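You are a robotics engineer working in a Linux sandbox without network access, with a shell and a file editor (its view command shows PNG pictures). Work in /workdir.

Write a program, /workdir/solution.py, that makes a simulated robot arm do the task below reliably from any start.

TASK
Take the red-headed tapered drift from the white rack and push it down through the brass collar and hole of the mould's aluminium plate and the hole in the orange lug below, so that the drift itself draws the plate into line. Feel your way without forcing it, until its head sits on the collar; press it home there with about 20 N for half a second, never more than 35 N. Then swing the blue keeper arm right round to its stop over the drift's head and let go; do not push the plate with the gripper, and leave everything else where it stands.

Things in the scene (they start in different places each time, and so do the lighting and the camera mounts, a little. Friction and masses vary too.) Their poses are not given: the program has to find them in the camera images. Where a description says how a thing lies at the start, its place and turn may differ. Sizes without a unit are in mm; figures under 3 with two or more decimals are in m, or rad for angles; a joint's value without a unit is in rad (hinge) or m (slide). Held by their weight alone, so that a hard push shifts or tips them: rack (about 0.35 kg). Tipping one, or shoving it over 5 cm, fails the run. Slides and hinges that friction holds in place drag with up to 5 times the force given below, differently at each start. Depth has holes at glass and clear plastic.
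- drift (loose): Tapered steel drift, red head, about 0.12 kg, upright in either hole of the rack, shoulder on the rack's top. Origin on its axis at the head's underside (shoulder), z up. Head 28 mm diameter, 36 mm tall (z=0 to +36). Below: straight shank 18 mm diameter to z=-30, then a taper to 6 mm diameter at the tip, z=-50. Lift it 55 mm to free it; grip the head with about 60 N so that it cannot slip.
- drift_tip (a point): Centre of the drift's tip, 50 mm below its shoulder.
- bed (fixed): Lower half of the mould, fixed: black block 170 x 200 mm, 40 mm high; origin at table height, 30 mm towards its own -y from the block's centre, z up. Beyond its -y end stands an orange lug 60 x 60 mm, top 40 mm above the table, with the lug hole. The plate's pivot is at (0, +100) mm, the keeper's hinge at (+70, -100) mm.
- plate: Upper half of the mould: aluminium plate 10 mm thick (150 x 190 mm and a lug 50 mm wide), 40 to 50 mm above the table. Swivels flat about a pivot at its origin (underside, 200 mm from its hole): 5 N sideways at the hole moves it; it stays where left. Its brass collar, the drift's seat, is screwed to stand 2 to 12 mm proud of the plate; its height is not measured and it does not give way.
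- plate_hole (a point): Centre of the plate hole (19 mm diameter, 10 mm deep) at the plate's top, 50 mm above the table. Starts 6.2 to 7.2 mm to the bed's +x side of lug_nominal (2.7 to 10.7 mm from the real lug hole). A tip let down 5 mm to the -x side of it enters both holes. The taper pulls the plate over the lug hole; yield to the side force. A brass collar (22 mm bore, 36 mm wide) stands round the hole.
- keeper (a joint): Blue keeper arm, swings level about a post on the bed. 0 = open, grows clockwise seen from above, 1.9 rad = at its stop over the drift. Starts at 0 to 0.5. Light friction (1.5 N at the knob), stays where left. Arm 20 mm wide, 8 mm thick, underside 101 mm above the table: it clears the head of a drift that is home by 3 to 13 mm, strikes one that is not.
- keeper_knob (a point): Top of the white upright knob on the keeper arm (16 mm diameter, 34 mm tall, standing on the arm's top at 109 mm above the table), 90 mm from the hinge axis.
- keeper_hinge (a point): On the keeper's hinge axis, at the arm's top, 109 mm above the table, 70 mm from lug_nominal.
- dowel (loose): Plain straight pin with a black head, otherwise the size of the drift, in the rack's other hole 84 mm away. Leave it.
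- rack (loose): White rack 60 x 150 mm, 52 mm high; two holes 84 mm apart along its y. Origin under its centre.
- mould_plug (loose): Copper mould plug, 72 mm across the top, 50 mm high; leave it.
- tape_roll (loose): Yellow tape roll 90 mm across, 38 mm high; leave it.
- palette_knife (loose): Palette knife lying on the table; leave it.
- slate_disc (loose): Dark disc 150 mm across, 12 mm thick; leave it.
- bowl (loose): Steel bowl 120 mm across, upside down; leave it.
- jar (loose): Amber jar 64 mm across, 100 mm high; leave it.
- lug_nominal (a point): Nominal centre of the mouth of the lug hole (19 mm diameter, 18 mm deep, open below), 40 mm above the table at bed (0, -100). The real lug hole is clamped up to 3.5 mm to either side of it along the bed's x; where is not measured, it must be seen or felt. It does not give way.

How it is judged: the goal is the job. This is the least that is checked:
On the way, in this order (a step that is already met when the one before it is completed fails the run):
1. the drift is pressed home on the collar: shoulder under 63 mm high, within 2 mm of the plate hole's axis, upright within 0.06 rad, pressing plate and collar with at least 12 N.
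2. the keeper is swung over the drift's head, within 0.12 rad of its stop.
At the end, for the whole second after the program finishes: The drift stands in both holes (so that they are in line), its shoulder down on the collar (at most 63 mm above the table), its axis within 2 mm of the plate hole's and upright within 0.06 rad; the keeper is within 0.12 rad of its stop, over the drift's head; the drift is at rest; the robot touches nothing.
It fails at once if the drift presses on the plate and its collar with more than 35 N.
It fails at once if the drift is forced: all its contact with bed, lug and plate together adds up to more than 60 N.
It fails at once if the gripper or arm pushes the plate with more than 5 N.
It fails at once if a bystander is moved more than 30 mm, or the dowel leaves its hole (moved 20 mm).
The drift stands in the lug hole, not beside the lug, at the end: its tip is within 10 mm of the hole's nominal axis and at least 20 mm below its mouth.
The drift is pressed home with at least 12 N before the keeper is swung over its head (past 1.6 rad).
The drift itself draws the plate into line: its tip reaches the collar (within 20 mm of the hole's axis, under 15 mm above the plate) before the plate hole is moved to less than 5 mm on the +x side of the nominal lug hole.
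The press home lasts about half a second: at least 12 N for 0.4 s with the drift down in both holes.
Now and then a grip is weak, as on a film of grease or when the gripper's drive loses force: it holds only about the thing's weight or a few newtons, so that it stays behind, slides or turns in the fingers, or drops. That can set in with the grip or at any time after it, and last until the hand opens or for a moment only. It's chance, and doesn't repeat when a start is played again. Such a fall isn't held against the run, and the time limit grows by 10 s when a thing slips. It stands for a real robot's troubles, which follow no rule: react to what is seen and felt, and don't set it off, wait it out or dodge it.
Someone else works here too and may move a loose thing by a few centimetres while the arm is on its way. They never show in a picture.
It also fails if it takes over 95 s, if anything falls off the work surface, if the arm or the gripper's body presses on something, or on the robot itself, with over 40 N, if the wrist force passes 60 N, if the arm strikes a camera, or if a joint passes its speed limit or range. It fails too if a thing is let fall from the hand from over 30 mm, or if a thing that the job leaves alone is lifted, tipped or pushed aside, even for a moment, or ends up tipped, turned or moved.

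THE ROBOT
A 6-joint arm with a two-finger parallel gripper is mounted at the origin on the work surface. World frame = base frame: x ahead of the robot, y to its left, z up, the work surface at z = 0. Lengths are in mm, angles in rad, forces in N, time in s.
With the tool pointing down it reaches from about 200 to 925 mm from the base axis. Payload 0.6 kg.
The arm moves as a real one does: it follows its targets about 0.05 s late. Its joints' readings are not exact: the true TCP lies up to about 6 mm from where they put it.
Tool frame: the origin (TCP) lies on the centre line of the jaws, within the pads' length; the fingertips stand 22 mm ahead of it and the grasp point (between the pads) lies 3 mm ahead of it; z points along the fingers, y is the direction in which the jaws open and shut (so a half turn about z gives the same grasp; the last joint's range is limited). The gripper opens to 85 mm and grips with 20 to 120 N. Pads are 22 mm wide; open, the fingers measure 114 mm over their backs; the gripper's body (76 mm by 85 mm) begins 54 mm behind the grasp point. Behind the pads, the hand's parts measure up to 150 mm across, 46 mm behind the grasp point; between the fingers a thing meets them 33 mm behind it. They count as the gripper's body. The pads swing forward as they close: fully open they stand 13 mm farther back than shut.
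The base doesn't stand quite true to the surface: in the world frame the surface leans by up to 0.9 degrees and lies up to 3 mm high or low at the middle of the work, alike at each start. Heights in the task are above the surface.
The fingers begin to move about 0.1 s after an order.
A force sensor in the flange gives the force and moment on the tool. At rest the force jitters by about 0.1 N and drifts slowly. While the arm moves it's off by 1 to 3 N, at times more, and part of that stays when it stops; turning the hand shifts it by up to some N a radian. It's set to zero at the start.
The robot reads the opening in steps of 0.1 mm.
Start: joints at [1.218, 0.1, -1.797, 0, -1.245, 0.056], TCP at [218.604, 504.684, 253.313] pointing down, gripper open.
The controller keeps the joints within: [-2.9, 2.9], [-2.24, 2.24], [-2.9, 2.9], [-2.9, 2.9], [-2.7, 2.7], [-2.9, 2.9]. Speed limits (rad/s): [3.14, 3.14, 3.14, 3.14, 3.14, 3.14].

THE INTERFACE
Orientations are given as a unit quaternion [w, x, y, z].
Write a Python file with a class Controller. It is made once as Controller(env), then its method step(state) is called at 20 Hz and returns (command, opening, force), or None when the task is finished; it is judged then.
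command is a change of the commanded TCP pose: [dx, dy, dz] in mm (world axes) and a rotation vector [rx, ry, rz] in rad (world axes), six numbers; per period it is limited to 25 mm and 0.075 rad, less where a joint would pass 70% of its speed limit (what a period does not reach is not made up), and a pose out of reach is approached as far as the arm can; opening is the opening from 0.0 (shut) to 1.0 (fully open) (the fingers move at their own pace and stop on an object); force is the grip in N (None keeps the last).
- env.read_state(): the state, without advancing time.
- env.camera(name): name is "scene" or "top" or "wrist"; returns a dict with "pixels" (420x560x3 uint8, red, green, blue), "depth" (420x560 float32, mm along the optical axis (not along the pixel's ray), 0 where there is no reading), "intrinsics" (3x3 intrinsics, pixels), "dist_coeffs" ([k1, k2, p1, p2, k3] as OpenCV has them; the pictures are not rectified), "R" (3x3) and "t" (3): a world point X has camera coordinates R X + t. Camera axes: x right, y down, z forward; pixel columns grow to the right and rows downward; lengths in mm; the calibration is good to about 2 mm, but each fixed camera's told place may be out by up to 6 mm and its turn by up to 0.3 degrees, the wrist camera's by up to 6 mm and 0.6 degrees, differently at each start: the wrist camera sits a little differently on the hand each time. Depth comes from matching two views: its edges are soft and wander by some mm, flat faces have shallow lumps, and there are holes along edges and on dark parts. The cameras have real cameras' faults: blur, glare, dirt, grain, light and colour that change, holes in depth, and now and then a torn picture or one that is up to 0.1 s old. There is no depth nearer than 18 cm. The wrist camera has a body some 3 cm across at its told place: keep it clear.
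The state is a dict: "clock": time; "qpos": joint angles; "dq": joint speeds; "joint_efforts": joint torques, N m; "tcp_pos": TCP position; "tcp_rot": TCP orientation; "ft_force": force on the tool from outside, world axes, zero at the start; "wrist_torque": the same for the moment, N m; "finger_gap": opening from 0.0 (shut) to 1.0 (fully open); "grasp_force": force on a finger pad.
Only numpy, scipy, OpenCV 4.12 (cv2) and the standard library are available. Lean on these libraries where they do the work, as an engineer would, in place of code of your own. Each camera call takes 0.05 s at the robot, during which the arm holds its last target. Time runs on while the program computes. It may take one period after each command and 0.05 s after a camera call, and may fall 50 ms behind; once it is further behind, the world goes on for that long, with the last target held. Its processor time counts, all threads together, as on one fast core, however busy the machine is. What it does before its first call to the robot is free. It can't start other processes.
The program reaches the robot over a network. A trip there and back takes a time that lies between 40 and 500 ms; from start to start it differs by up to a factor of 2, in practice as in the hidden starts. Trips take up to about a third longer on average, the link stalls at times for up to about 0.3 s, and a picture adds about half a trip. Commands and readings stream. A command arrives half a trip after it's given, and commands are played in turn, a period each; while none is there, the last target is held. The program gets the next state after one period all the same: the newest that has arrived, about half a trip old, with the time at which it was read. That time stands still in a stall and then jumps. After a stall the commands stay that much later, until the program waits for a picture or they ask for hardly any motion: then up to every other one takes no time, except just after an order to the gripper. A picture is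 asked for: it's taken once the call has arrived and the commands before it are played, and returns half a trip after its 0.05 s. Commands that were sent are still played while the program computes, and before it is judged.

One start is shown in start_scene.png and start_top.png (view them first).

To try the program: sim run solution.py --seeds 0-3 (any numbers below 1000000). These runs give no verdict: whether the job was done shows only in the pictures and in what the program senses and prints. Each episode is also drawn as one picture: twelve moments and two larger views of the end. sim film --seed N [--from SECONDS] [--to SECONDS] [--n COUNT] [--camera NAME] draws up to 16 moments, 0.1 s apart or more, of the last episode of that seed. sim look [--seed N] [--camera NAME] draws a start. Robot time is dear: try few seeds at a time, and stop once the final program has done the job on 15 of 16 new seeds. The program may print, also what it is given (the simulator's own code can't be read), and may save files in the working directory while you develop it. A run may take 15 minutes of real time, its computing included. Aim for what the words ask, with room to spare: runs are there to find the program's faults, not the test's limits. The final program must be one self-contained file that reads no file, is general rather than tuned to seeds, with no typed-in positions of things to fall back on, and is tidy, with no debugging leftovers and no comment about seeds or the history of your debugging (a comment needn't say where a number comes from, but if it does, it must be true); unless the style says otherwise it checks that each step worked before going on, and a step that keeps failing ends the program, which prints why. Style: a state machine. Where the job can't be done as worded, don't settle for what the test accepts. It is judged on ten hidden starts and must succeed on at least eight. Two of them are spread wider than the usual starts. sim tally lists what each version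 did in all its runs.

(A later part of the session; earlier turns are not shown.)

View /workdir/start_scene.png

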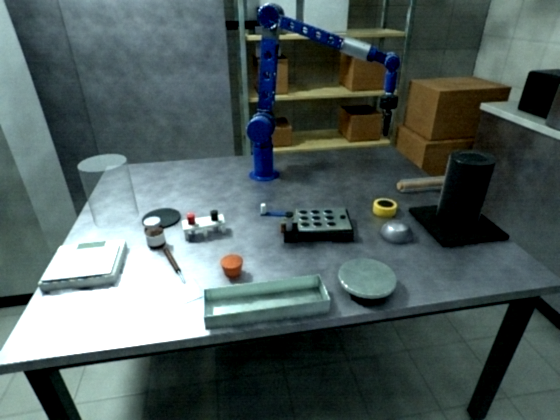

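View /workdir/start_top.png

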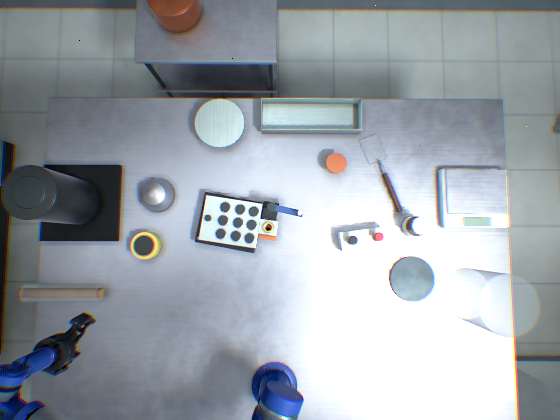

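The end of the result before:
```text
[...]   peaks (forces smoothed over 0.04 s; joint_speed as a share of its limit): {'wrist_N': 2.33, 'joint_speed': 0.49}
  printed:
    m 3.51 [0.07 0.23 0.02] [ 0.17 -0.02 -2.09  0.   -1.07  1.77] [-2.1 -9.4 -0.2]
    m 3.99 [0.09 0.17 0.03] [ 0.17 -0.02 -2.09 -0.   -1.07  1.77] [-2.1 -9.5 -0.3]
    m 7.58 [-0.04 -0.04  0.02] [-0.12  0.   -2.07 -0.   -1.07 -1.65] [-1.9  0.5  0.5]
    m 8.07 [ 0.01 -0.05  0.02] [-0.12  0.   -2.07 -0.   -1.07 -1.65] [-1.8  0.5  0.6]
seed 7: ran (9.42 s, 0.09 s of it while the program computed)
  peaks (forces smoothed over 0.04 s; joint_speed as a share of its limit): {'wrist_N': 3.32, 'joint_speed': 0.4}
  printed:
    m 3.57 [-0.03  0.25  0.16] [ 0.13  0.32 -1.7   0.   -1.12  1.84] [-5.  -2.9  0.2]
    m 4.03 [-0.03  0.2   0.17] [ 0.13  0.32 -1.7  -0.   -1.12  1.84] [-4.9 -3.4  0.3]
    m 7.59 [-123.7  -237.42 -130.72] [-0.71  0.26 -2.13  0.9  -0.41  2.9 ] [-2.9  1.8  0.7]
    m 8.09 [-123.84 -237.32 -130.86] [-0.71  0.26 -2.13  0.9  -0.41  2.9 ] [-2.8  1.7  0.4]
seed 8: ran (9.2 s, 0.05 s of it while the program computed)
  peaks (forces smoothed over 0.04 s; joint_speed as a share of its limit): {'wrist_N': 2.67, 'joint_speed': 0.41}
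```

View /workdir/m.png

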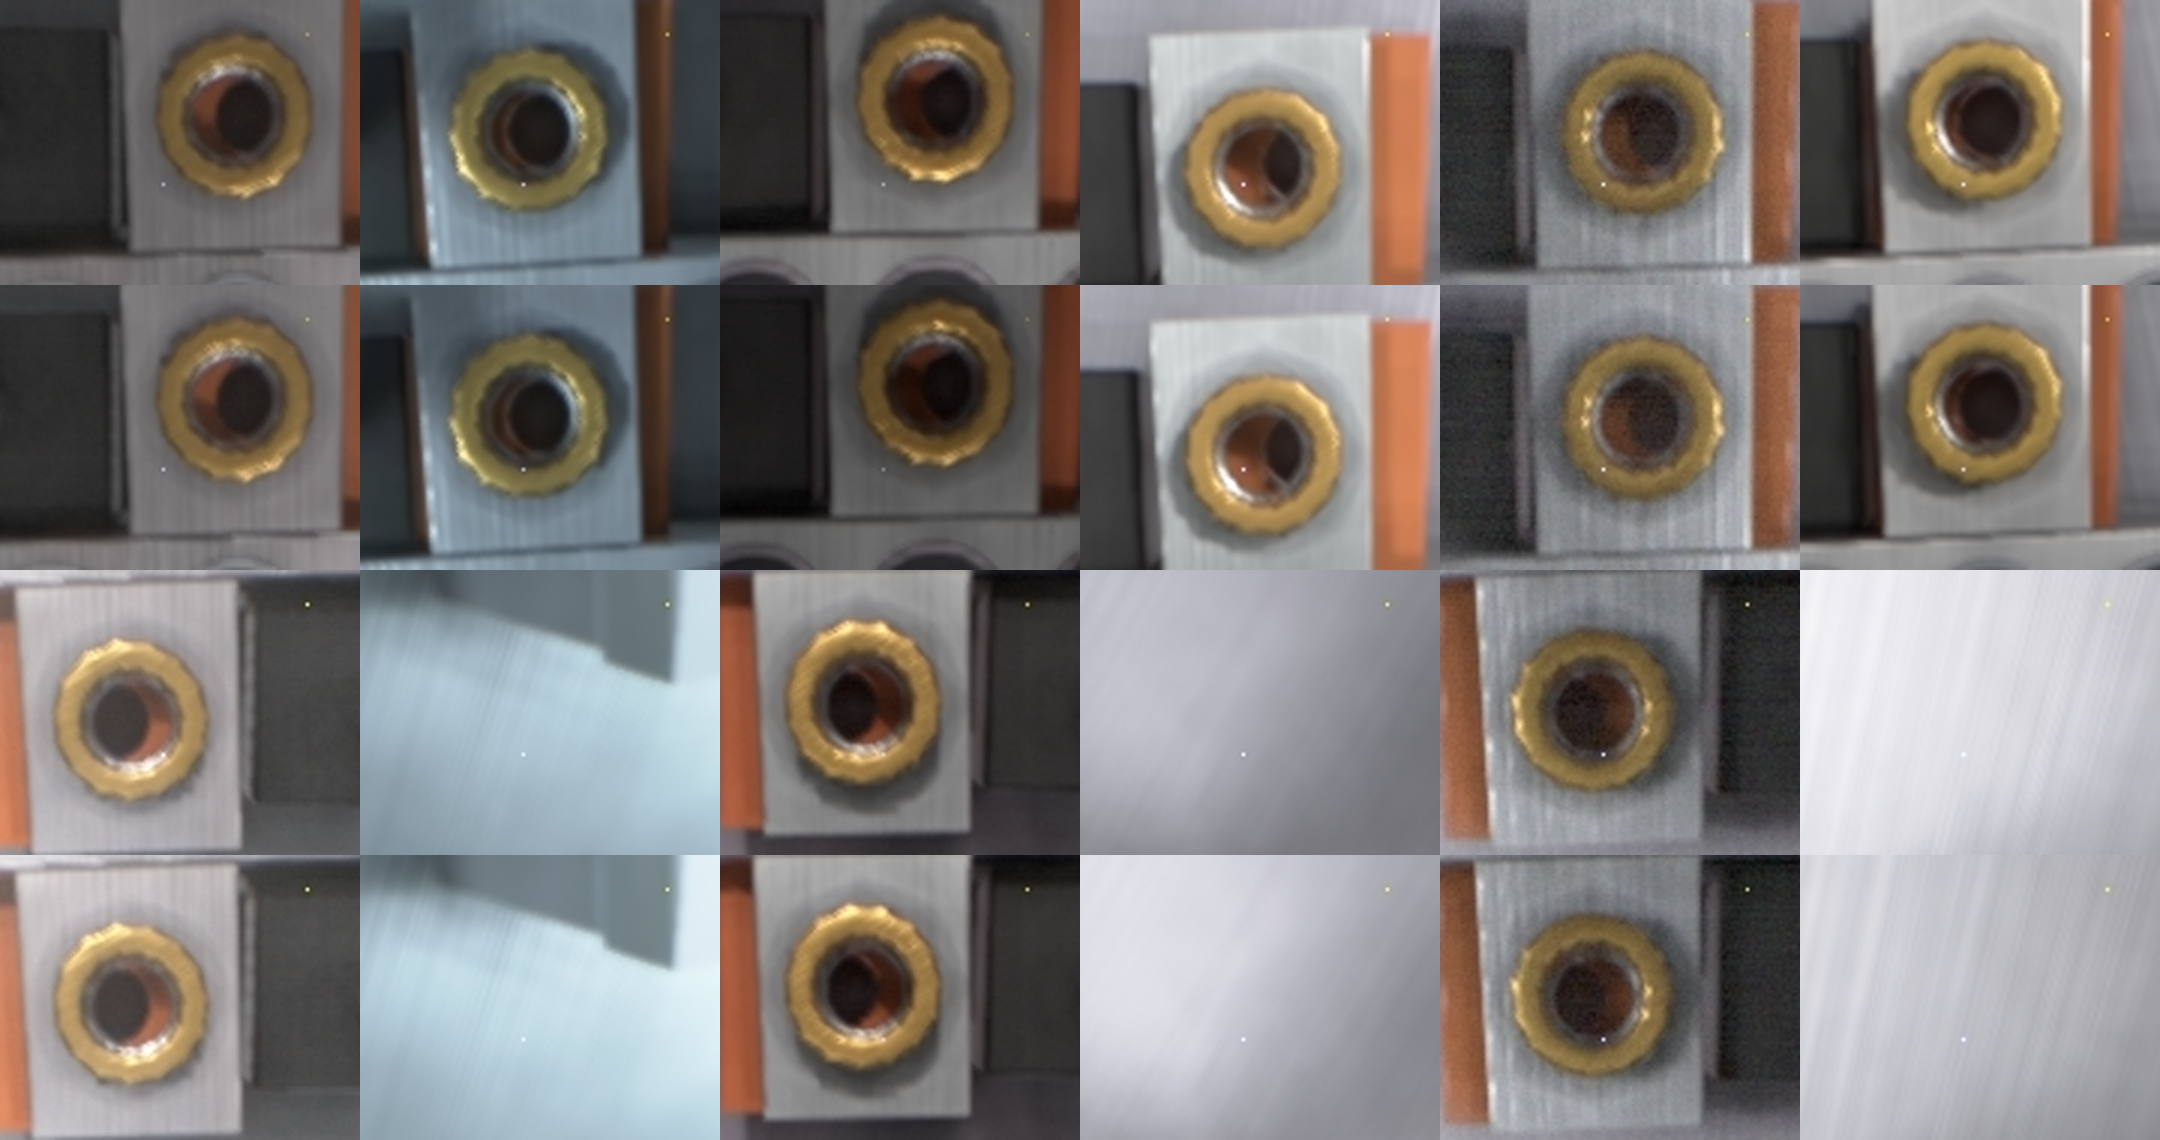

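```bash
cd /workdir; cat > vis.py <<'E'
"""Pin the mould with the tapered drift, press it home and close the keeper."""
import cv2
import numpy as np
from scipy.ndimage import gaussian_filter1d, map_coordinates
from scipy.optimize import least_squares
from scipy.spatial.transform import Rotation

cv2.setNumThreads(1)

# Sizes of the things (mm); heights are above the table.
HEAD_RADIUS, HEAD_HEIGHT, DRIFT_LENGTH = 14.0, 36.0, 50.0
RACK_TOP, RACK_PITCH = 52.0, 84.0
PLATE_TOP, LUG_TOP, LUG_HALF_WIDTH, COLLAR_RADIUS = 50.0, 40.0, 30.0, 18.0
PLATE_START_OFFSET = 6.7
HINGE_OFFSET, KNOB_RADIUS, KEEPER_TOP, KNOB_TOP, KEEPER_STOP = 70.0, 90.0, 109.0, 143.0, 1.9

UP = np.array([0.0, 0.0, 1.0])


def unit(v):
    return v / np.linalg.norm(v)


def heading(angle):
    return np.array([np.cos(angle), np.sin(angle), 0.0])


def turn_between(a, b):
    return Rotation.align_vectors([b], [a])[0]


class Frame:
    """Axes on the table: z along its normal, x turned by yaw."""

    def __init__(self, origin, normal=UP, yaw=0.0):
        self.origin, self.normal, self.yaw = np.asarray(origin, float), normal, yaw
        self.axes = (turn_between(UP, normal) * Rotation.from_euler("z", yaw)).as_matrix()

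    def to_world(self, p):
        return np.asarray(p, float) @ self.axes.T + self.origin

    def to_local(self, p):
        return (np.asarray(p, float) - self.origin) @ self.axes

    def moved(self, x=0.0, y=0.0, z=0.0, turn=0.0):
        return Frame(self.to_world([x, y, z]), self.normal, self.yaw + turn)


class Picture:
    """A colour and depth picture with the pose of its camera."""

    def __init__(self, shot):
        self.K = np.asarray(shot["intrinsics"], float)
        self.distortion = np.asarray(shot["dist_coeffs"], float)
        self.R = np.asarray(shot["R"], float)
        self.centre = -self.R.T @ np.asarray(shot["t"], float)
        self.depth = shot["depth"]
        rgb = shot["pixels"].astype(np.float32)
        cast = np.median(rgb[:260:4, ::4].reshape(-1, 3), axis=0) + 1
        self.rgb = rgb * (cast.mean() / cast)

    def correct(self, turn=np.eye(3), shift=np.zeros(3)):
        """Apply a mounting correction given in the camera's axes."""
        self.R = turn @ self.R
        self.centre = self.centre + self.R.T @ shift
        return self

    def cloud(self, stride=2):
        """World points and colours of the pixels that have a depth."""
        v, u = np.nonzero(self.depth[::stride, ::stride] > 0)
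        v, u = v * stride, u * stride
        if not len(u):
            return np.empty((0, 3)), np.empty((0, 3))
        xy = cv2.undistortPoints(np.c_[u, v].astype(np.float32)[:, None], self.K, self.distortion)[:, 0]
        points = np.c_[xy, np.ones(len(xy))] * self.depth[v, u, None]
        return points @ self.R + self.centre, self.rgb[v, u]

    def sample(self, points):
        """Colours at a 2-d array of world points."""
        cam = (points - self.centre) @ self.R.T
        x, y = cam[..., 0] / cam[..., 2], cam[..., 1] / cam[..., 2]
        k1, k2, p1, p2, k3 = self.distortion
        r2 = x * x + y * y
        gain = 1 + r2 * (k1 + r2 * (k2 + r2 * k3))
        u = self.K[0, 0] * (x * gain + 2 * p1 * x * y + p2 * (r2 + 2 * x * x)) + self.K[0, 2]
        v = self.K[1, 1] * (y * gain + 2 * p2 * x * y + p1 * (r2 + 2 * y * y)) + self.K[1, 2]
        return cv2.remap(self.rgb, u.astype(np.float32), v.astype(np.float32), cv2.INTER_LINEAR)

    def level_view(self, frame, xs, ys, z):
        """The picture as it falls on the plane at height z, indexed [x, y]."""
        x, y = np.meshgrid(xs, ys, indexing="ij")
        return self.sample(frame.to_world(np.dstack([x, y, np.full_like(x, z)])))


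def brassiness(rgb):
    return np.minimum(rgb[..., 0], rgb[..., 1]) - rgb[..., 2]


def orangeness(rgb):
    return rgb[..., 0] - rgb[..., 2]


def redness(rgb):
    return rgb[..., 0] - rgb[..., 1] - np.abs(rgb[..., 1] - rgb[..., 2])


def find_table(picture):
    """The table's frame, with its origin under the camera; None if too little of it shows."""
    points = picture.cloud(4)[0]
    points = points[np.abs(points[:, 2]) < 28]
    if len(points) < 500:
        return None
    terms = np.c_[points[:, :2] - picture.centre[:2], np.ones(len(points))]
    keep = np.ones(len(points), bool)
    for spread in (3.0, 2.5, 2.5, 2.5, 2.5):
        fit = np.linalg.lstsq(terms[keep], points[keep, 2], rcond=None)[0]
        error = np.abs(terms @ fit - points[:, 2])
        keep = error < spread * 1.48 * np.median(error)
    return Frame([*picture.centre[:2], fit[2]], unit(np.array([-fit[0], -fit[1], 1.0])))


def falling_edges(profiles, positions):
    """Where each row falls most steeply, and by how much per mm."""
    pitch = positions[1] - positions[0]
    slope = -gaussian_filter1d(profiles, 0.5 / pitch, axis=1, order=1) / pitch
    return positions[slope.argmax(axis=1)], slope.max(axis=1)


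def fit_rim(picture, frame, centre, radius, colour, arc):
    """Refine the centre of a coloured level disc from the part of its rim that lies within
    `arc` of the side away from the camera, where its wall is hidden. None if no rim shows."""
    centre = np.array(centre, float)
    away = centre - frame.to_local(picture.centre)
    angles = np.arctan2(away[1], away[0]) + np.linspace(-arc, arc, 72)
    spokes = np.c_[np.cos(angles), np.sin(angles), np.zeros_like(angles)]
    for reach in (4.0, 2.5):
        radii = radius + np.arange(-reach, reach, 0.1)
        profiles = colour(picture.sample(frame.to_world(centre + spokes[:, None] * radii[:, None])))
        found, strength = falling_edges(gaussian_filter1d(profiles, 0.7, axis=0), radii)
        rim = (centre + spokes * found[:, None])[:, :2]
        fit = least_squares(
            lambda c: np.r_[np.linalg.norm(rim - c[:2], axis=1) - c[2], 2 * (c[2] - radius)],
            [*centre[:2], radius], loss="cauchy", f_scale=0.4)
        centre[:2] = fit.x[:2]
    good = (np.abs(fit.fun[:-1]) < 0.8) & (strength > 3)
    if DEBUG: print('   rim r %.2f good %.2f str %.1f'%(fit.x[2],good.mean(),np.median(strength)),centre.round(2))
    return centre if good.mean() > 0.55 and abs(fit.x[2] - radius) < 1.5 else None


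def match_ring(picture, frame, z, reach, inner, outer, colour):
    """The place within reach of the frame's origin that looks most like a coloured ring."""
    span = np.arange(-reach - outer - 4, reach + outer + 4.5)
    view = colour(picture.level_view(frame, span, span, z)).astype(np.float32)
    offsets = np.arange(-outer - 4, outer + 4.5)
    distance = np.hypot(*np.meshgrid(offsets, offsets))
    ring = ((distance >= inner) & (distance <= outer)).astype(np.float32)
    _, _, _, (j, i) = cv2.minMaxLoc(cv2.matchTemplate(view, ring - ring.mean(), cv2.TM_CCORR))
    return np.array([i - reach, j - reach, z], float)


def ring_height(picture, frame, centre, inner, outer):
    """Median height of the depth points in a ring; None if there are too few."""
    points = frame.to_local(picture.cloud(1)[0])
    distance = np.linalg.norm(points[:, :2] - centre[:2], axis=1)
    heights = points[(distance >= inner) & (distance <= outer), 2]
    return float(np.median(heights)) if len(heights) > 40 else None


def find_collar(picture, frame):
    """Centre of the collar's top, seen from straight above, in the frame near it."""
    centre = match_ring(picture, frame, PLATE_TOP + 7, 30, 11, COLLAR_RADIUS, brassiness)
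    height = ring_height(picture, frame, centre, 13, 16)
    if height is None or not PLATE_TOP - 1 < height < PLATE_TOP + 15:
        return None
    return fit_rim(picture, frame, [*centre[:2], height], COLLAR_RADIUS, brassiness, np.pi)


def find_lug(picture, frame):
    """The lug's free edge, seen in a frame on the plate hole: the lug hole's x and the bed's turn."""
    outward, along = np.arange(28, 47, 0.1), np.arange(-24, 24.5, 1.0)
    profiles = orangeness(picture.level_view(frame, -outward, along, LUG_TOP)).T
    edge, strength = falling_edges(gaussian_filter1d(profiles, 0.7, axis=0), outward)
    fit = least_squares(lambda c: c[0] + c[1] * along - edge, [np.median(edge), 0.0],
                        loss="cauchy", f_scale=0.3)
    good = (np.abs(fit.fun) < 0.6) & (strength > 3)
    if DEBUG: print('   lug good %.2f str %.1f'%(good.mean(),np.median(strength)),(LUG_HALF_WIDTH - fit.x[0]).round(2),fit.x[1].round(4))
    return (LUG_HALF_WIDTH - fit.x[0], np.arctan(fit.x[1])) if good.mean() > 0.6 else None


def survey_mould(views, rough):
    """Measure the mould from two lists of pictures taken with the hand half a turn apart.

    The camera's mounting error has opposite signs in the two, so their mean is free of it and
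    their difference gives it. Returns the frame on the table under the plate hole, the collar's
    height, the lug hole's x and the mounting correction; None if something is not seen."""
    tables = [[t for t in map(find_table, view) if t] for view in views]
    if not all(tables):
        return None
    normals = [unit(np.median([t.normal for t in found], axis=0)) for found in tables]
    normal = unit(normals[0] + normals[1])
    turn = Rotation.align_vectors([view[0].R @ n for view, n in zip(views, normals)],
                                  [view[0].R @ normal for view in views])[0].as_matrix()
    tilts = [turn_between(view[0].R @ normal, view[0].R @ n).as_rotvec() for view, n in zip(views, normals)]
    turn = Rotation.from_rotvec(np.mean(tilts, axis=0)).as_matrix()
    collars, heights = [], []
    for view, found in zip(views, tables):
        frame = Frame([*rough.origin[:2], np.median([t.origin[2] for t in found])], normal, rough.yaw)
        seen = [c for c in (find_collar(p.correct(turn), frame) for p in view) if c is not None]
        if not seen:
            return None
        centre = np.median(seen, axis=0)
        collars.append(frame.to_world([*centre[:2], 0]))
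        heights.append(centre[2])
    hole = Frame(np.mean(collars, axis=0), normal, rough.yaw)
    shift = np.mean([view[0].R @ (hole.origin - c) for view, c in zip(views, collars)], axis=0)
    pictures = [p.correct(shift=shift) for view in views for p in view]
    for _ in range(2):
        edges = [e for e in (find_lug(p, hole) for p in pictures) if e]
        if not edges:
            return None
        lug, skew = np.median(edges, axis=0)
        hole = hole.moved(turn=skew)
    return hole, float(np.mean(heights)), float(lug), (turn, shift)
DEBUG=True
E
cat > t1.py <<'E'
import pickle,glob,time
from vis import *
np.set_printoptions(precision=4,suppress=True)
for f in sorted(glob.glob('d/p2*')):
    sh,_=pickle.load(open(f,'rb')); c,a,h,dp=sh[0][2]
    V=[[Picture(sh[i][1]) for i in ii] for ii in ((1,2),(3,4))]
    if sh[3][2]['qpos'][5]>2.8:
        p=V[0][0]; t=find_table(p); fr=Frame([*h,t.origin[2]],t.normal,a); c=find_collar(p,fr); find_lug(p,fr.moved(*c[:2]));continue
    t=time.process_time(); r=survey_mould(V,Frame([*h,0],yaw=a))
    print(f,h,a,r[0].origin,r[0].normal,r[0].yaw,r[1:3],Rotation.from_matrix(r[3][0]).as_rotvec(),r[3][1],time.process_time()-t)
E
python3 t1.py
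```

```text
   rim r 17.08 good 1.00 str 12.7 [-12.31  -4.96  54.11]
   rim r 17.06 good 1.00 str 14.2 [-12.27  -4.99  54.18]
   rim r 17.04 good 1.00 str 17.2 [-11.35  -4.16  54.13]
   rim r 17.03 good 1.00 str 17.5 [-11.38  -4.14  54.12]
   lug good 1.00 str 25.9 -5.6 0.0043
   lug good 1.00 str 28.0 -5.58 0.002
   lug good 1.00 str 35.7 -5.43 -0.0025
   lug good 1.00 str 36.6 -5.43 -0.0028
   lug good 1.00 str 25.9 -5.6 0.0044
   lug good 1.00 str 28.0 -5.57 0.0026
   lug good 1.00 str 35.7 -5.43 -0.0021
   lug good 1.00 str 36.6 -5.44 -0.0022
d/p2_10303.pkl [601.1161  17.2482] 0.10471975511965977 [589.8315  11.4791  -0.9296] [0.0028 0.0167 0.9999] 0.1046803773322166 (54.131937861724545, -5.509132964626303) [0.0078 0.0015 0.0004] [-0.4608  0.3987  0.1108] 0.578455563
   rim r 17.02 good 1.00 str 16.4 [ 2.42 -2.92 57.79]
   lug good 1.00 str 18.1 -3.41 0.0188
   rim r 17.09 good 1.00 str 15.8 [-8.37 -9.97 61.22]
   rim r 17.08 good 1.00 str 12.4 [-8.36 -9.98 61.27]
   rim r 17.05 good 1.00 str 18.8 [-8.32  0.82 61.22]
   rim r 17.06 good 1.00 str 19.0 [-8.32  0.81 61.17]
   lug good 1.00 str 25.3 -6.23 -0.0077
   lug good 1.00 str 20.3 -6.24 -0.0086
   lug good 1.00 str 30.9 -6.18 -0.0129
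   lug good 1.00 str 31.5 -6.19 -0.0134
   lug good 1.00 str 25.3 -6.22 0.0031
   lug good 1.00 str 20.3 -6.24 0.003
   lug good 1.00 str 30.8 -6.19 -0.0032
   lug good 1.00 str 31.5 -6.2 -0.0032
d/p2_21801.pkl [447.3448  55.5782] 0.20943951023931953 [440.1372  49.364   -6.336 ] [0.0022 0.0178 0.9998] 0.19859462317951404 (61.22081041688091, -6.209175299814568) [0.0024 0.0002 0.0001] [-0.0132  5.2054  1.409 ] 0.5615459759999999
   rim r 16.99 good 1.00 str 19.4 [-1.6   5.13 58.03]
   lug good 1.00 str 39.0 -8.97 0.0102
   rim r 17.06 good 1.00 str 16.9 [-5.85 -2.74 60.39]
   rim r 17.03 good 1.00 str 16.6 [-5.9  -2.79 60.38]
   rim r 16.94 good 1.00 str 14.5 [-5.15 -0.19 60.37]
   rim r 16.97 good 1.00 str 14.8 [-5.14 -0.18 60.35]
   lug good 1.00 str 25.9 -6.48 0.0014
   lug good 1.00 str 26.4 -6.51 0.0016
   lug good 1.00 str 24.8 -6.45 0.0019
   lug good 1.00 str 25.0 -6.45 0.0016
   lug good 1.00 str 25.8 -6.49 -0.0004
   lug good 1.00 str 26.4 -6.51 0.0001
   lug good 1.00 str 24.7 -6.45 0.0002
   lug good 1.00 str 25.0 -6.45 0.0005
d/p2_36831.pkl [459.206  -20.1729] -0.03490658503988659 [453.6499 -21.4519   1.379 ] [0.0031 0.016  0.9999] -0.03315800389624362 (60.372686764299814, -6.471856818512265) [-0.0013 -0.0038 -0.001 ] [-0.3645  1.2469  0.3311] 0.5692036479999998
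   rim r 16.90 good 1.00 str 20.7 [-0.57 -6.27 60.53]
   lug good 1.00 str 31.8 -2.65 0.0116
```

```bash
cd /workdir; python3 - <<'E'
s=open('vis.py').read()
s='\n'.join(l for l in s.split('\n') if 'DEBUG' not in l)
s=s.replace("50.0, 40.0, 30.0, 18.0","50.0, 40.0, 30.0, 17.0").replace("centre, 13, 16)","centre, 12.5, 15.5)")
a=s.index("    turn = Rotation.align_vectors([view"); b=s.index("    tilts =")
s=s[:a]+s[b:]
s+='''

def height_above_table(picture, stride=1):
    """Points as (x, y, height above the table), and their colours."""
    table = find_table(picture)
    if table is None:
        return np.empty((0, 3)), np.empty((0, 3))
    points, colours = picture.cloud(stride)
    points[:, 2] = table.to_local(points)[:, 2]
    return points, colours


def spot_mould(picture):
    """Rough frame under the plate hole, from the mould's outline in an overhead height map."""
    cell, corner, shape, half = 4.0, np.array([0.0, -700.0]), (260, 350), 42
    points = height_above_table(picture)[0]
    index = np.round((points[:, :2] - corner) / cell).astype(int)
    inside = ((index >= 0) & (index < shape)).all(axis=1)
    heights = np.full(shape, -99, np.float32)
    np.maximum.at(heights, tuple(index[inside].T), points[inside, 2])
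    heights = np.where(heights < -90, cv2.medianBlur(heights, 3), heights).clip(0, 70)
    gx, gy = np.mgrid[-half:half + 1, -half:half + 1] * cell

    def match(yaw):
        x, y = gx * np.cos(yaw) + gy * np.sin(yaw), gy * np.cos(yaw) - gx * np.sin(yaw)
        model = np.zeros(x.shape, np.float32)
        model[(np.abs(x) < 85) & (y > -70) & (y < 130)] = 48
        model[(x > -30) & (x < 85) & (y > -128) & (y <= -70)] = 48
        model[np.hypot(x - HINGE_OFFSET, y + 100) < 14] = 70
        _, score, _, (j, i) = cv2.minMaxLoc(cv2.matchTemplate(heights, model, cv2.TM_CCOEFF_NORMED))
        return score, yaw, i, j

    coarse = max(map(match, np.radians(np.arange(-180, 180, 10))))[1]
    score, yaw, i, j = max(map(match, coarse + np.radians(np.arange(-6, 7, 2))))
    if score < 0.7:
        return None
    return Frame([*(corner + (np.array([i, j]) + half) * cell), 0], yaw=yaw).moved(PLATE_START_OFFSET, -100)


def spot_drift(picture):
    """Rough place of the red head in an overhead picture, with its height above the table."""
    points, colours = height_above_table(picture)
    reach = np.linalg.norm(points[:, :2], axis=1)
    red = redness(colours) / (colours[:, 0] + 30)
    chosen = (red > 0.15) & (points[:, 2] > -8) & (points[:, 2] < 115) & (reach > 200) & (reach < 900)
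    points, red = points[chosen], red[chosen]
    if len(points) < 10:
        return None
    near = KDTree(points[:, :2]).query_ball_point(points[:, :2], HEAD_RADIUS)
    best = max(near, key=lambda members: np.sum(red[members] ** 3))
    return np.median(points[best], axis=0) if len(best) >= 10 else None


def find_head(picture, table):
    """Centre of the top of the upright drift's head, in the table frame near it."""
    points, colours = picture.cloud()
    points = table.to_local(points)
    red = (redness(colours) > 0.15 * (colours[:, 0] + 30)) & (points[:, 2] > 70)
    if red.sum() < 30:
        return None
    top = np.percentile(points[red, 2], 70)
    rough = np.median(points[red & (np.abs(points[:, 2] - top) < 3)], axis=0)
    return fit_rim(picture, table, rough, HEAD_RADIUS, redness, 1.8)


def rack_direction(picture, table, head):
    """Angle, in the table frame, of the rack's long side; None if the rack does not show."""
    points = table.to_local(picture.cloud()[0]) - [*head[:2], RACK_TOP]
    points = points[(np.abs(points[:, 2]) < 3) & (np.linalg.norm(points[:, :2], axis=1) < 75), :2]
    if len(points) < 200:
        return None
    angles = np.radians(np.arange(0, 180, 2))
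    across = np.abs(points @ np.array([-np.sin(angles), np.cos(angles)]))
    return angles[np.mean(np.minimum(across, 40) ** 4, axis=0).argmin()]


def keeper_angle(picture, hinge):
    """The keeper's joint value, from the points of its arm and knob round the hinge frame."""
    points = hinge.to_local(picture.cloud()[0])
    radius = np.linalg.norm(points[:, :2], axis=1)
    points = points[(points[:, 2] > KEEPER_TOP - 4) & (points[:, 2] < KNOB_TOP + 6) & (radius > 35) & (radius < 102)]
    if len(points) < 60:
        return None
    return float(KEEPER_STOP - np.median(np.arctan2(-points[:, 1], -points[:, 0])))


# ---------------------------------------------------------------- arm

PERIOD = 0.05
FULL_OPENING = 85.0
WRIST_RANGE = 2.7


class Abort(Exception):
    """The job cannot go on; the message says why."""


class Arm:
    """Motions of the downward-pointing hand. Each is a generator of one command per period."""

    def __init__(self, state):
        self.state = state
        self.opening, self.grip = FULL_OPENING, 60.0
        self.position = np.array(state["tcp_pos"], float)
        self.rotation = self.measured_rotation
        self.normal = UP
        self.yaw = self.nearest_yaw(np.arctan2(*self.rotation.as_matrix()[1::-1, 0]), 2 * np.pi,
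                                    state["qpos"][0] - state["qpos"][5])
        self.force_zero = np.zeros(3)

    @property
    def clock(self):
        return self.state["clock"]

    @property
    def measured(self):
        return np.asarray(self.state["tcp_pos"], float)

    @property
    def measured_rotation(self):
        return Rotation.from_quat(np.roll(self.state["tcp_rot"], -1))

    @property
    def force(self):
        return np.asarray(self.state["ft_force"], float) - self.force_zero

    @property
    def gap(self):
        return self.state["finger_gap"] * FULL_OPENING

    @staticmethod
    def nearest_yaw(yaw, period, reference):
        return yaw + period * np.round((reference - yaw) / period)

    def usable_yaw(self, yaw, position, sweep=0.0):
        """Of yaw and its half turns, the nearest that keeps the last joint in range over a sweep."""
        bearing = np.arctan2(position[1], position[0])
        central = self.nearest_yaw(yaw, np.pi, bearing - sweep / 2)
        choices = [y for y in (central - np.pi, central + np.pi)
                   if max(abs(y - bearing), abs(y + sweep - bearing)) < WRIST_RANGE]
        return min([central] + choices, key=lambda y: abs(y - self.yaw))

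    @staticmethod
    def orientation(yaw, normal):
        return turn_between(UP, normal) * Rotation.from_euler("xz", [np.pi, yaw])

    def command(self, position, yaw=None, normal=None):
        """The command that takes the target to this pose."""
        self.yaw = self.yaw if yaw is None else yaw
        self.normal = self.normal if normal is None else normal
        rotation = self.orientation(self.yaw, self.normal)
        change = np.r_[position - self.position, (rotation * self.rotation.inv()).as_rotvec()]
        self.position, self.rotation = np.array(position, float), rotation
        return change

    def wait(self, seconds):
        for _ in range(round(seconds / PERIOD)):
            yield np.zeros(6)

    def glide(self, position, yaw=None, normal=None, speed=400.0, stop=lambda: False):
        """Move the target along a smooth straight path; False if `stop` cut it short."""
        start, start_yaw, start_normal = self.position, self.yaw, self.normal
        yaw = start_yaw if yaw is None else yaw
        normal = start_normal if normal is None else normal
        distance = np.linalg.norm(position - start)
        turn = abs(yaw - start_yaw) + np.linalg.norm(normal - start_normal)
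        seconds = max(1.5 * distance / speed, 1.5 * turn / 1.35, np.sqrt(6 * distance / 1200), 0.15)
        for t in np.linspace(0, 1, int(np.ceil(seconds / PERIOD)) + 1)[1:]:
            if stop():
                return False
            s = t * t * (3 - 2 * t)
            yield self.command(start + s * (position - start), start_yaw + s * (yaw - start_yaw),
                               unit(start_normal + s * (normal - start_normal)))
        return True

    def settle(self):
        """Wait until the arm rests; True if it rests on its target."""
        began, resting = self.clock, 0
        while resting < 2:
            yield np.zeros(6)
            there = np.linalg.norm(self.measured - self.position) < 0.6
            still = np.abs(self.state["dq"]).max() < 0.015
            late = self.clock - began
            resting = resting + 1 if still and (there or late > 1.0) or late > 2.5 else 0
        return there and (self.measured_rotation * self.rotation.inv()).magnitude() < 0.01

    def move(self, position, yaw=None, normal=None, speed=400.0):
        """Go to a pose in free space, making up whatever the arm fell short by."""
        for _ in range(3):
            yield from self.glide(position, yaw, normal, speed)
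            if (yield from self.settle()):
                return
            short = (self.rotation * self.measured_rotation.inv()).as_rotvec()[2]
            yaw, normal = self.yaw, self.normal
            self.position, self.rotation, self.yaw = self.measured, self.measured_rotation, yaw - short
        raise Abort("the arm does not reach its target")

    def tare(self):
        readings = []
        for _ in range(5):
            yield np.zeros(6)
            readings.append(self.state["ft_force"])
        self.force_zero = np.mean(readings, axis=0)

    def set_fingers(self, opening):
        """Order the fingers and wait until they have stopped."""
        self.opening, began, gaps = opening, self.clock, []
        while self.clock - began < 2.5:
            yield np.zeros(6)
            gaps.append((self.clock, self.gap))
            earlier = [gap for time, gap in gaps if time < self.clock - 0.15]
            if abs(self.gap - opening) < 1 or (self.clock - began > 0.7 and earlier and abs(earlier[-1] - self.gap) < 0.2):
                return

    def lower(self, position, speed, limit=8.0):
        """Go down to a pose unless something is felt on the way, and back off if it is."""
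        yield from self.tare()
        start = self.position
        clear = yield from self.glide(position, speed=speed, stop=lambda: self.force[2] > limit)
        if clear:
            yield from self.settle()
        if clear and self.force[2] < limit:
            return True
        yield from self.move(start)
        return False


# ---------------------------------------------------------------- job

GRIP_HEIGHT = 28.0      # TCP above the drift's shoulder: the fingertips stay 7 mm clear of the seat
CARRY_HEIGHT = KNOB_TOP + 15 + DRIFT_LENGTH + GRIP_HEIGHT
PRESS_FORCE = 20.0


def deadband(value, width):
    return np.sign(value) * np.maximum(np.abs(value) - width, 0)


class Controller:
    """State machine. A state is a generator of arm commands that returns the next state."""

    def __init__(self, env):
        self.env = env
        self.arm = None
        self.machine = self.run()
        self.mount = ()
        self.failures = Counter()

    def step(self, state):
        self.arm = self.arm or Arm(state)
        self.arm.state = state
        command = next(self.machine, None)
        if command is None:
            return None
        return command, self.arm.opening / FULL_OPENING, self.arm.grip

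    def run(self):
        state = self.survey
        try:
            while state:
                state = yield from state()
            print("Done: the drift is home and the keeper is at its stop.")
        except Abort as reason:
            print(f"Gave up in state '{state.__name__}': {reason}.")

    def retry(self, state, reason, limit=3):
        """Count a failed check and name the state that deals with it."""
        self.failures[reason] += 1
        if self.failures[reason] > limit:
            raise Abort(reason)
        print(f"{self.arm.clock:.1f} s: {reason}; going to '{state.__name__}'.")
        return state

    def look(self):
        return Picture(self.env.camera("wrist")).correct(*self.mount)

    def camera_over(self, frame, height, yaw):
        """Move so that the wrist camera is above the frame's origin, the TCP at this height."""
        offset = Arm.orientation(yaw, UP).apply(self.camera_offset) * [1, 1, 0]
        yield from self.arm.move(frame.to_world([0, 0, height]) - offset, yaw, frame.normal)

    # ---- states

    def survey(self):
        """Find the mould and the drift roughly in the overhead picture."""
        yield from self.arm.wait(0.1)
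        picture = Picture(self.env.camera("top"))
        self.hole, self.drift = spot_mould(picture), spot_drift(picture)
        if self.hole is None or self.drift is None:
            return self.retry(self.survey, "the mould or the drift is not seen from above", 6)
        self.camera_offset = self.arm.rotation.inv().apply(self.look().centre - self.arm.position)
        return self.measure_mould

    def measure_mould(self):
        """Look straight down the collar with the hand turned both ways."""
        bearing = np.arctan2(self.hole.origin[1], self.hole.origin[0])
        middle = bearing + np.clip(Arm.nearest_yaw(self.hole.yaw, np.pi, bearing) - bearing, -1.0, 1.0)
        views = []
        for yaw in (middle - np.pi / 2, middle + np.pi / 2):
            yield from self.camera_over(self.hole, 175, yaw)
            views.append([self.look() for _ in range(3)])
        found = survey_mould(views, self.hole)
        if found is None or not -12.0 < found[2] < -1.5:
            return self.retry(self.measure_mould, "the collar and the lug are not seen clearly", 2)
        self.hole, self.collar_top, self.lug_x, self.mount = found
        self.hinge = self.hole.moved(HINGE_OFFSET - PLATE_START_OFFSET)
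        self.grasp_yaw = self.arm.yaw
        return self.approach_drift

    def approach_drift(self):
        """Go over the drift and measure it with the wrist camera."""
        arm = self.arm
        place = np.array([*self.drift[:2], 0])
        yield from arm.glide(np.r_[arm.position[:2], max(arm.position[2], 185)])
        yield from arm.move(place + [0, 0, 185], arm.usable_yaw(self.grasp_yaw, place), UP)
        picture = self.look()
        table = find_table(picture)
        head = find_head(picture, table) if table else None
        if head is None:
            return self.retry(self.approach_drift, "the drift is not seen from the hand")
        along = rack_direction(picture, table, head)
        self.stand = table.moved(*head[:2])
        self.head_top = head[2]
        if along is not None:
            self.grasp_yaw = along
        return self.grasp

    def grasp(self):
        """Check from close by that the head is still there, then close on it."""
        arm = self.arm
        arm.opening = 62.0
        yaw = arm.usable_yaw(self.grasp_yaw, self.stand.origin)
        yield from arm.move(self.stand.to_world([0, 0, self.head_top + 32]), yaw, self.stand.normal)
        head = fit_rim(self.look(), self.stand, [0, 0, self.head_top], HEAD_RADIUS, redness, 1.8)
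        if head is None:
            return self.retry(self.approach_drift, "the drift has been moved")
        self.stand = self.stand.moved(*head[:2])
        yield from arm.move(self.stand.to_world([0, 0, self.head_top + 24]))
        if not (yield from arm.lower(self.stand.to_world([0, 0, self.head_top - HEAD_HEIGHT + GRIP_HEIGHT]), 60)):
            return self.retry(self.approach_drift, "the fingers met something beside the drift")
        self.look()
        yield from arm.set_fingers(0.0)
        if abs(arm.gap - 2 * HEAD_RADIUS) > 3:
            yield from arm.set_fingers(62.0)
            return self.retry(self.approach_drift, "the fingers did not close on the head")
        self.look()
        return self.lift

    def lift(self):
        arm = self.arm
        yield from arm.move(arm.position + 62 * self.stand.normal, speed=120)
        self.look()
        return self.carry

    def carry(self):
        arm = self.arm
        yield from arm.glide(np.r_[arm.position[:2], CARRY_HEIGHT])
        self.entry_x = max(self.lug_x, -4.5)
        yaw = arm.usable_yaw(self.hole.yaw + np.pi / 2, self.hole.origin)
        yield from arm.glide(self.hole.to_world([self.entry_x, 0, CARRY_HEIGHT]), yaw, self.hole.normal)
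        yield from arm.move(self.hole.to_world([self.entry_x, 0, self.collar_top + 8 + DRIFT_LENGTH + GRIP_HEIGHT]))
        self.look()
        return self.insert

    def insert(self):
        arm, hole = self.arm, self.hole
        yield from arm.tare()
        give = np.zeros(2)
        z = hole.to_local(arm.position)[2]
        began, pressed = arm.clock, 0
        while arm.clock - began < 25:
            force = arm.force @ hole.axes
            shoulder = hole.to_local(arm.measured)[2] - GRIP_HEIGHT
            tip = z - GRIP_HEIGHT - DRIFT_LENGTH
            pressed = pressed + 1 if force[2] > 17 and shoulder < self.collar_top + 3 else 0
            if pressed > 14:
                return self.release
            if shoulder < self.collar_top - 3:
                raise Abort("no seat")
            top = 15 if tip > PLATE_TOP + 4 else 6 if shoulder > self.collar_top + 3 else 2
            z -= PERIOD * np.clip(0.3 * (PRESS_FORCE - force[2]), -4, top)
            give += PERIOD * 0.12 * deadband(force[:2], 2) * [shoulder < 68, 1]
            x = np.interp(tip, [LUG_TOP + 1, PLATE_TOP - 1], [self.lug_x, self.entry_x])
            yield arm.command(hole.to_world([x + give[0], give[1], z]))
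        raise Abort("stuck")

    def release(self):
        arm = self.arm
        yield from arm.glide(arm.position + 0.7 * self.hole.normal)
        yield from arm.set_fingers(45.0)
        yield from arm.glide(arm.position + 45 * self.hole.normal)
        return self.find_keeper

    def view_keeper(self):
        yaw = self.arm.usable_yaw(self.hole.yaw + np.pi / 2, self.hole.origin)
        yield from self.arm.glide(np.r_[self.arm.position[:2], max(self.arm.position[2], 185)])
        self.arm.opening = FULL_OPENING
        yield from self.camera_over(self.hinge.moved(-20, -30), 230, yaw)
        return self.look()

    def find_keeper(self):
        picture = yield from self.view_keeper()
        head = find_head(picture, self.hole)
        self.keeper = keeper_angle(picture, self.hinge)
        print("head", head, "keeper", self.keeper)
        if self.keeper is None:
            return self.retry(self.find_keeper, "the keeper is not seen")
        return self.swing

    def swing(self):
        arm, hinge = self.arm, self.hinge
        arm.opening = 42.0

        def knob(angle, z=KEEPER_TOP + 32):
            return hinge.to_world(KNOB_RADIUS * heading(np.pi + KEEPER_STOP - angle) + z * UP)

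        start = self.keeper
        yaw = arm.usable_yaw(hinge.yaw + KEEPER_STOP - start, hinge.origin, start - KEEPER_STOP)
        yield from arm.move(knob(start, KNOB_TOP + 30), yaw)
        if not (yield from arm.lower(knob(start), 60)):
            return self.retry(self.find_keeper, "the fingers met something beside the knob")
        yield from arm.set_fingers(19.0)
        end = KEEPER_STOP - 0.06
        for t in np.linspace(0, 1, int((end - start) * 1.5 / 0.7 / PERIOD) + 6)[1:]:
            angle = start + (end - start) * t * t * (3 - 2 * t)
            if np.linalg.norm(arm.force) > 28:
                raise Abort("blocked")
            yield arm.command(knob(angle), yaw + start - angle)
        yield from arm.settle()
        yield from arm.tare()
        while angle < KEEPER_STOP + 0.12 and np.linalg.norm(arm.force[:2]) < 7:
            angle += 4 / KNOB_RADIUS * PERIOD
            yield arm.command(knob(angle), yaw + start - angle)
        print("stop at", angle)
        yield from arm.glide(knob(angle - 0.015))
        yield from arm.set_fingers(42.0)
        return self.verify

    def verify(self):
        picture = yield from self.view_keeper()
        self.keeper = keeper_angle(picture, self.hinge)
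        print("keeper", self.keeper)
        return None
'''
s=s.replace("import cv2\n","from collections import Counter\n\nimport cv2\n",1).replace("from scipy.ndimage import gaussian_filter1d, map_coordinates","from scipy.ndimage import gaussian_filter1d").replace("from scipy.spatial.transform","from scipy.spatial import KDTree\nfrom scipy.spatial.transform")
open('solution.py','w').write(s)
E
cat > hook.py <<'E'

import pickle as _pk
np.set_printoptions(precision=2,suppress=True)
class _Env:
    def __init__(s,env,c): s.e=env; s.c=c
    def read_state(s): return s.e.read_state()
    def camera(s,n):
        k=s.e.camera(n); s.c._shots.append((n,s.c._name(),k,s.c.arm.state)); return k
_C=Controller
class Controller(_C):
    def __init__(s,env):
        s._shots=[]; s._log=[]; s._last=None; s._seq=[]
        _C.__init__(s,_Env(env,s))
    def _name(s):
        g=s.machine; f=g.gi_frame
        return f.f_locals['state'].__name__ if f and f.f_locals.get('state') else 'end'
    def _save(s):
        print(' '.join(s._seq))
        keep={k:(v.origin,v.normal,v.yaw) if isinstance(v,Frame) else v for k,v in s.__dict__.items() if k in('hole','collar_top','lug_x','mount','stand','head_top','hinge','keeper')}
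        i=int(abs(s._shots[0][2]['t'][0])*1000)
        print('id',i,'collar %.1f lug %.1f'%(keep.get('collar_top',0),keep.get('lug_x',0)))
        _pk.dump((s._shots,s._log,keep),open(f'/workdir/d/r_{i}.pkl','wb'))
    def step(s,st):
        try: r=_C.step(s,st)
        except Exception:
            s._save(); raise
        n=s._name()
        if n!=s._last: s._seq.append('%s@%.1f'%(n,st['clock'])); s._last=n
        s._log.append((n,st,s.arm.position.copy(),s.arm.force_zero.copy(),s.arm.opening))
        if r is None: s._save()
        return r
E
cat > go.sh <<'E'
cat solution.py hook.py > dev.py; sim run dev.py --seeds $1
E
python3 - <<'E'
import pickle,glob,time
from solution import *
np.set_printoptions(precision=1,suppress=True)
for f in sorted(glob.glob('d/p0*')):
    p=Picture(pickle.load(open(f,'rb'))['top']); t=time.process_time(); m=spot_mould(p); print(m.origin,round(m.yaw,2),spot_drift(p),time.process_time()-t)
for f in sorted(glob.glob('d/p1*')):
    sh,_=pickle.load(open(f,'rb'))
    for i in (6,8):
        p=Picture(sh[i][1]); t=find_table(p); h=find_head(p,t); print(h if h is None else (t.to_world(h),h[2],rack_direction(p,t,h)))
E
```

```text
[465.8 -51.2   0. ] -0.21 [ 550.1 -260.4   84.1] 0.5764166129999999
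[586.   41.7   0. ] 0.28 [ 537.2 -289.2   82.9] 0.6342834950000003
[609.7 124.7   0. ] 0.07 [ 498.7 -161.4   81.1] 0.6254412379999996
[526.3 133.3   0. ] -0.24 [ 463.4 -186.4   84. ] 0.6295613430000002
[606.3  37.3   0. ] -0.24 [ 531.7 -414.    85.2] 0.6366877659999997
[459.2 -20.2   0. ] -0.03 [ 591.3 -148.4   87.2] 0.6503163209999991
[444.   54.7   0. ] 0.17 [ 436.  -224.2   81.1] 0.6306208169999996
[616.7 -16.    0. ] -0.14 [ 482.8 -209.1   82.7] 0.6453273379999995
(array([ 544. , -259.2,   85.9]), np.float64(87.97831414305901), np.float64(1.2217304763960306))
(array([ 544.7, -259.3,   86.2]), np.float64(88.04051901740992), np.float64(1.2217304763960306))
(array([ 458.2, -187.7,   88.4]), np.float64(87.71543512361293), np.float64(1.5707963267948966))
(array([ 458.1, -187.4,   88.3]), np.float64(87.64775704141118), np.float64(1.6057029118347832))
(array([ 495. , -161.6,   88.4]), np.float64(87.77923600253928), np.float64(1.3962634015954636))
(array([ 495.2, -161.6,   88.6]), np.float64(87.83168124691164), np.float64(1.3962634015954636))
(array([ 540.4, -294.4,   88.2]), np.float64(87.80966723691894), np.float64(1.361356816555577))
(array([ 540.7, -294.4,   88.3]), np.float64(87.87609245570593), np.float64(1.2217304763960306))
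```

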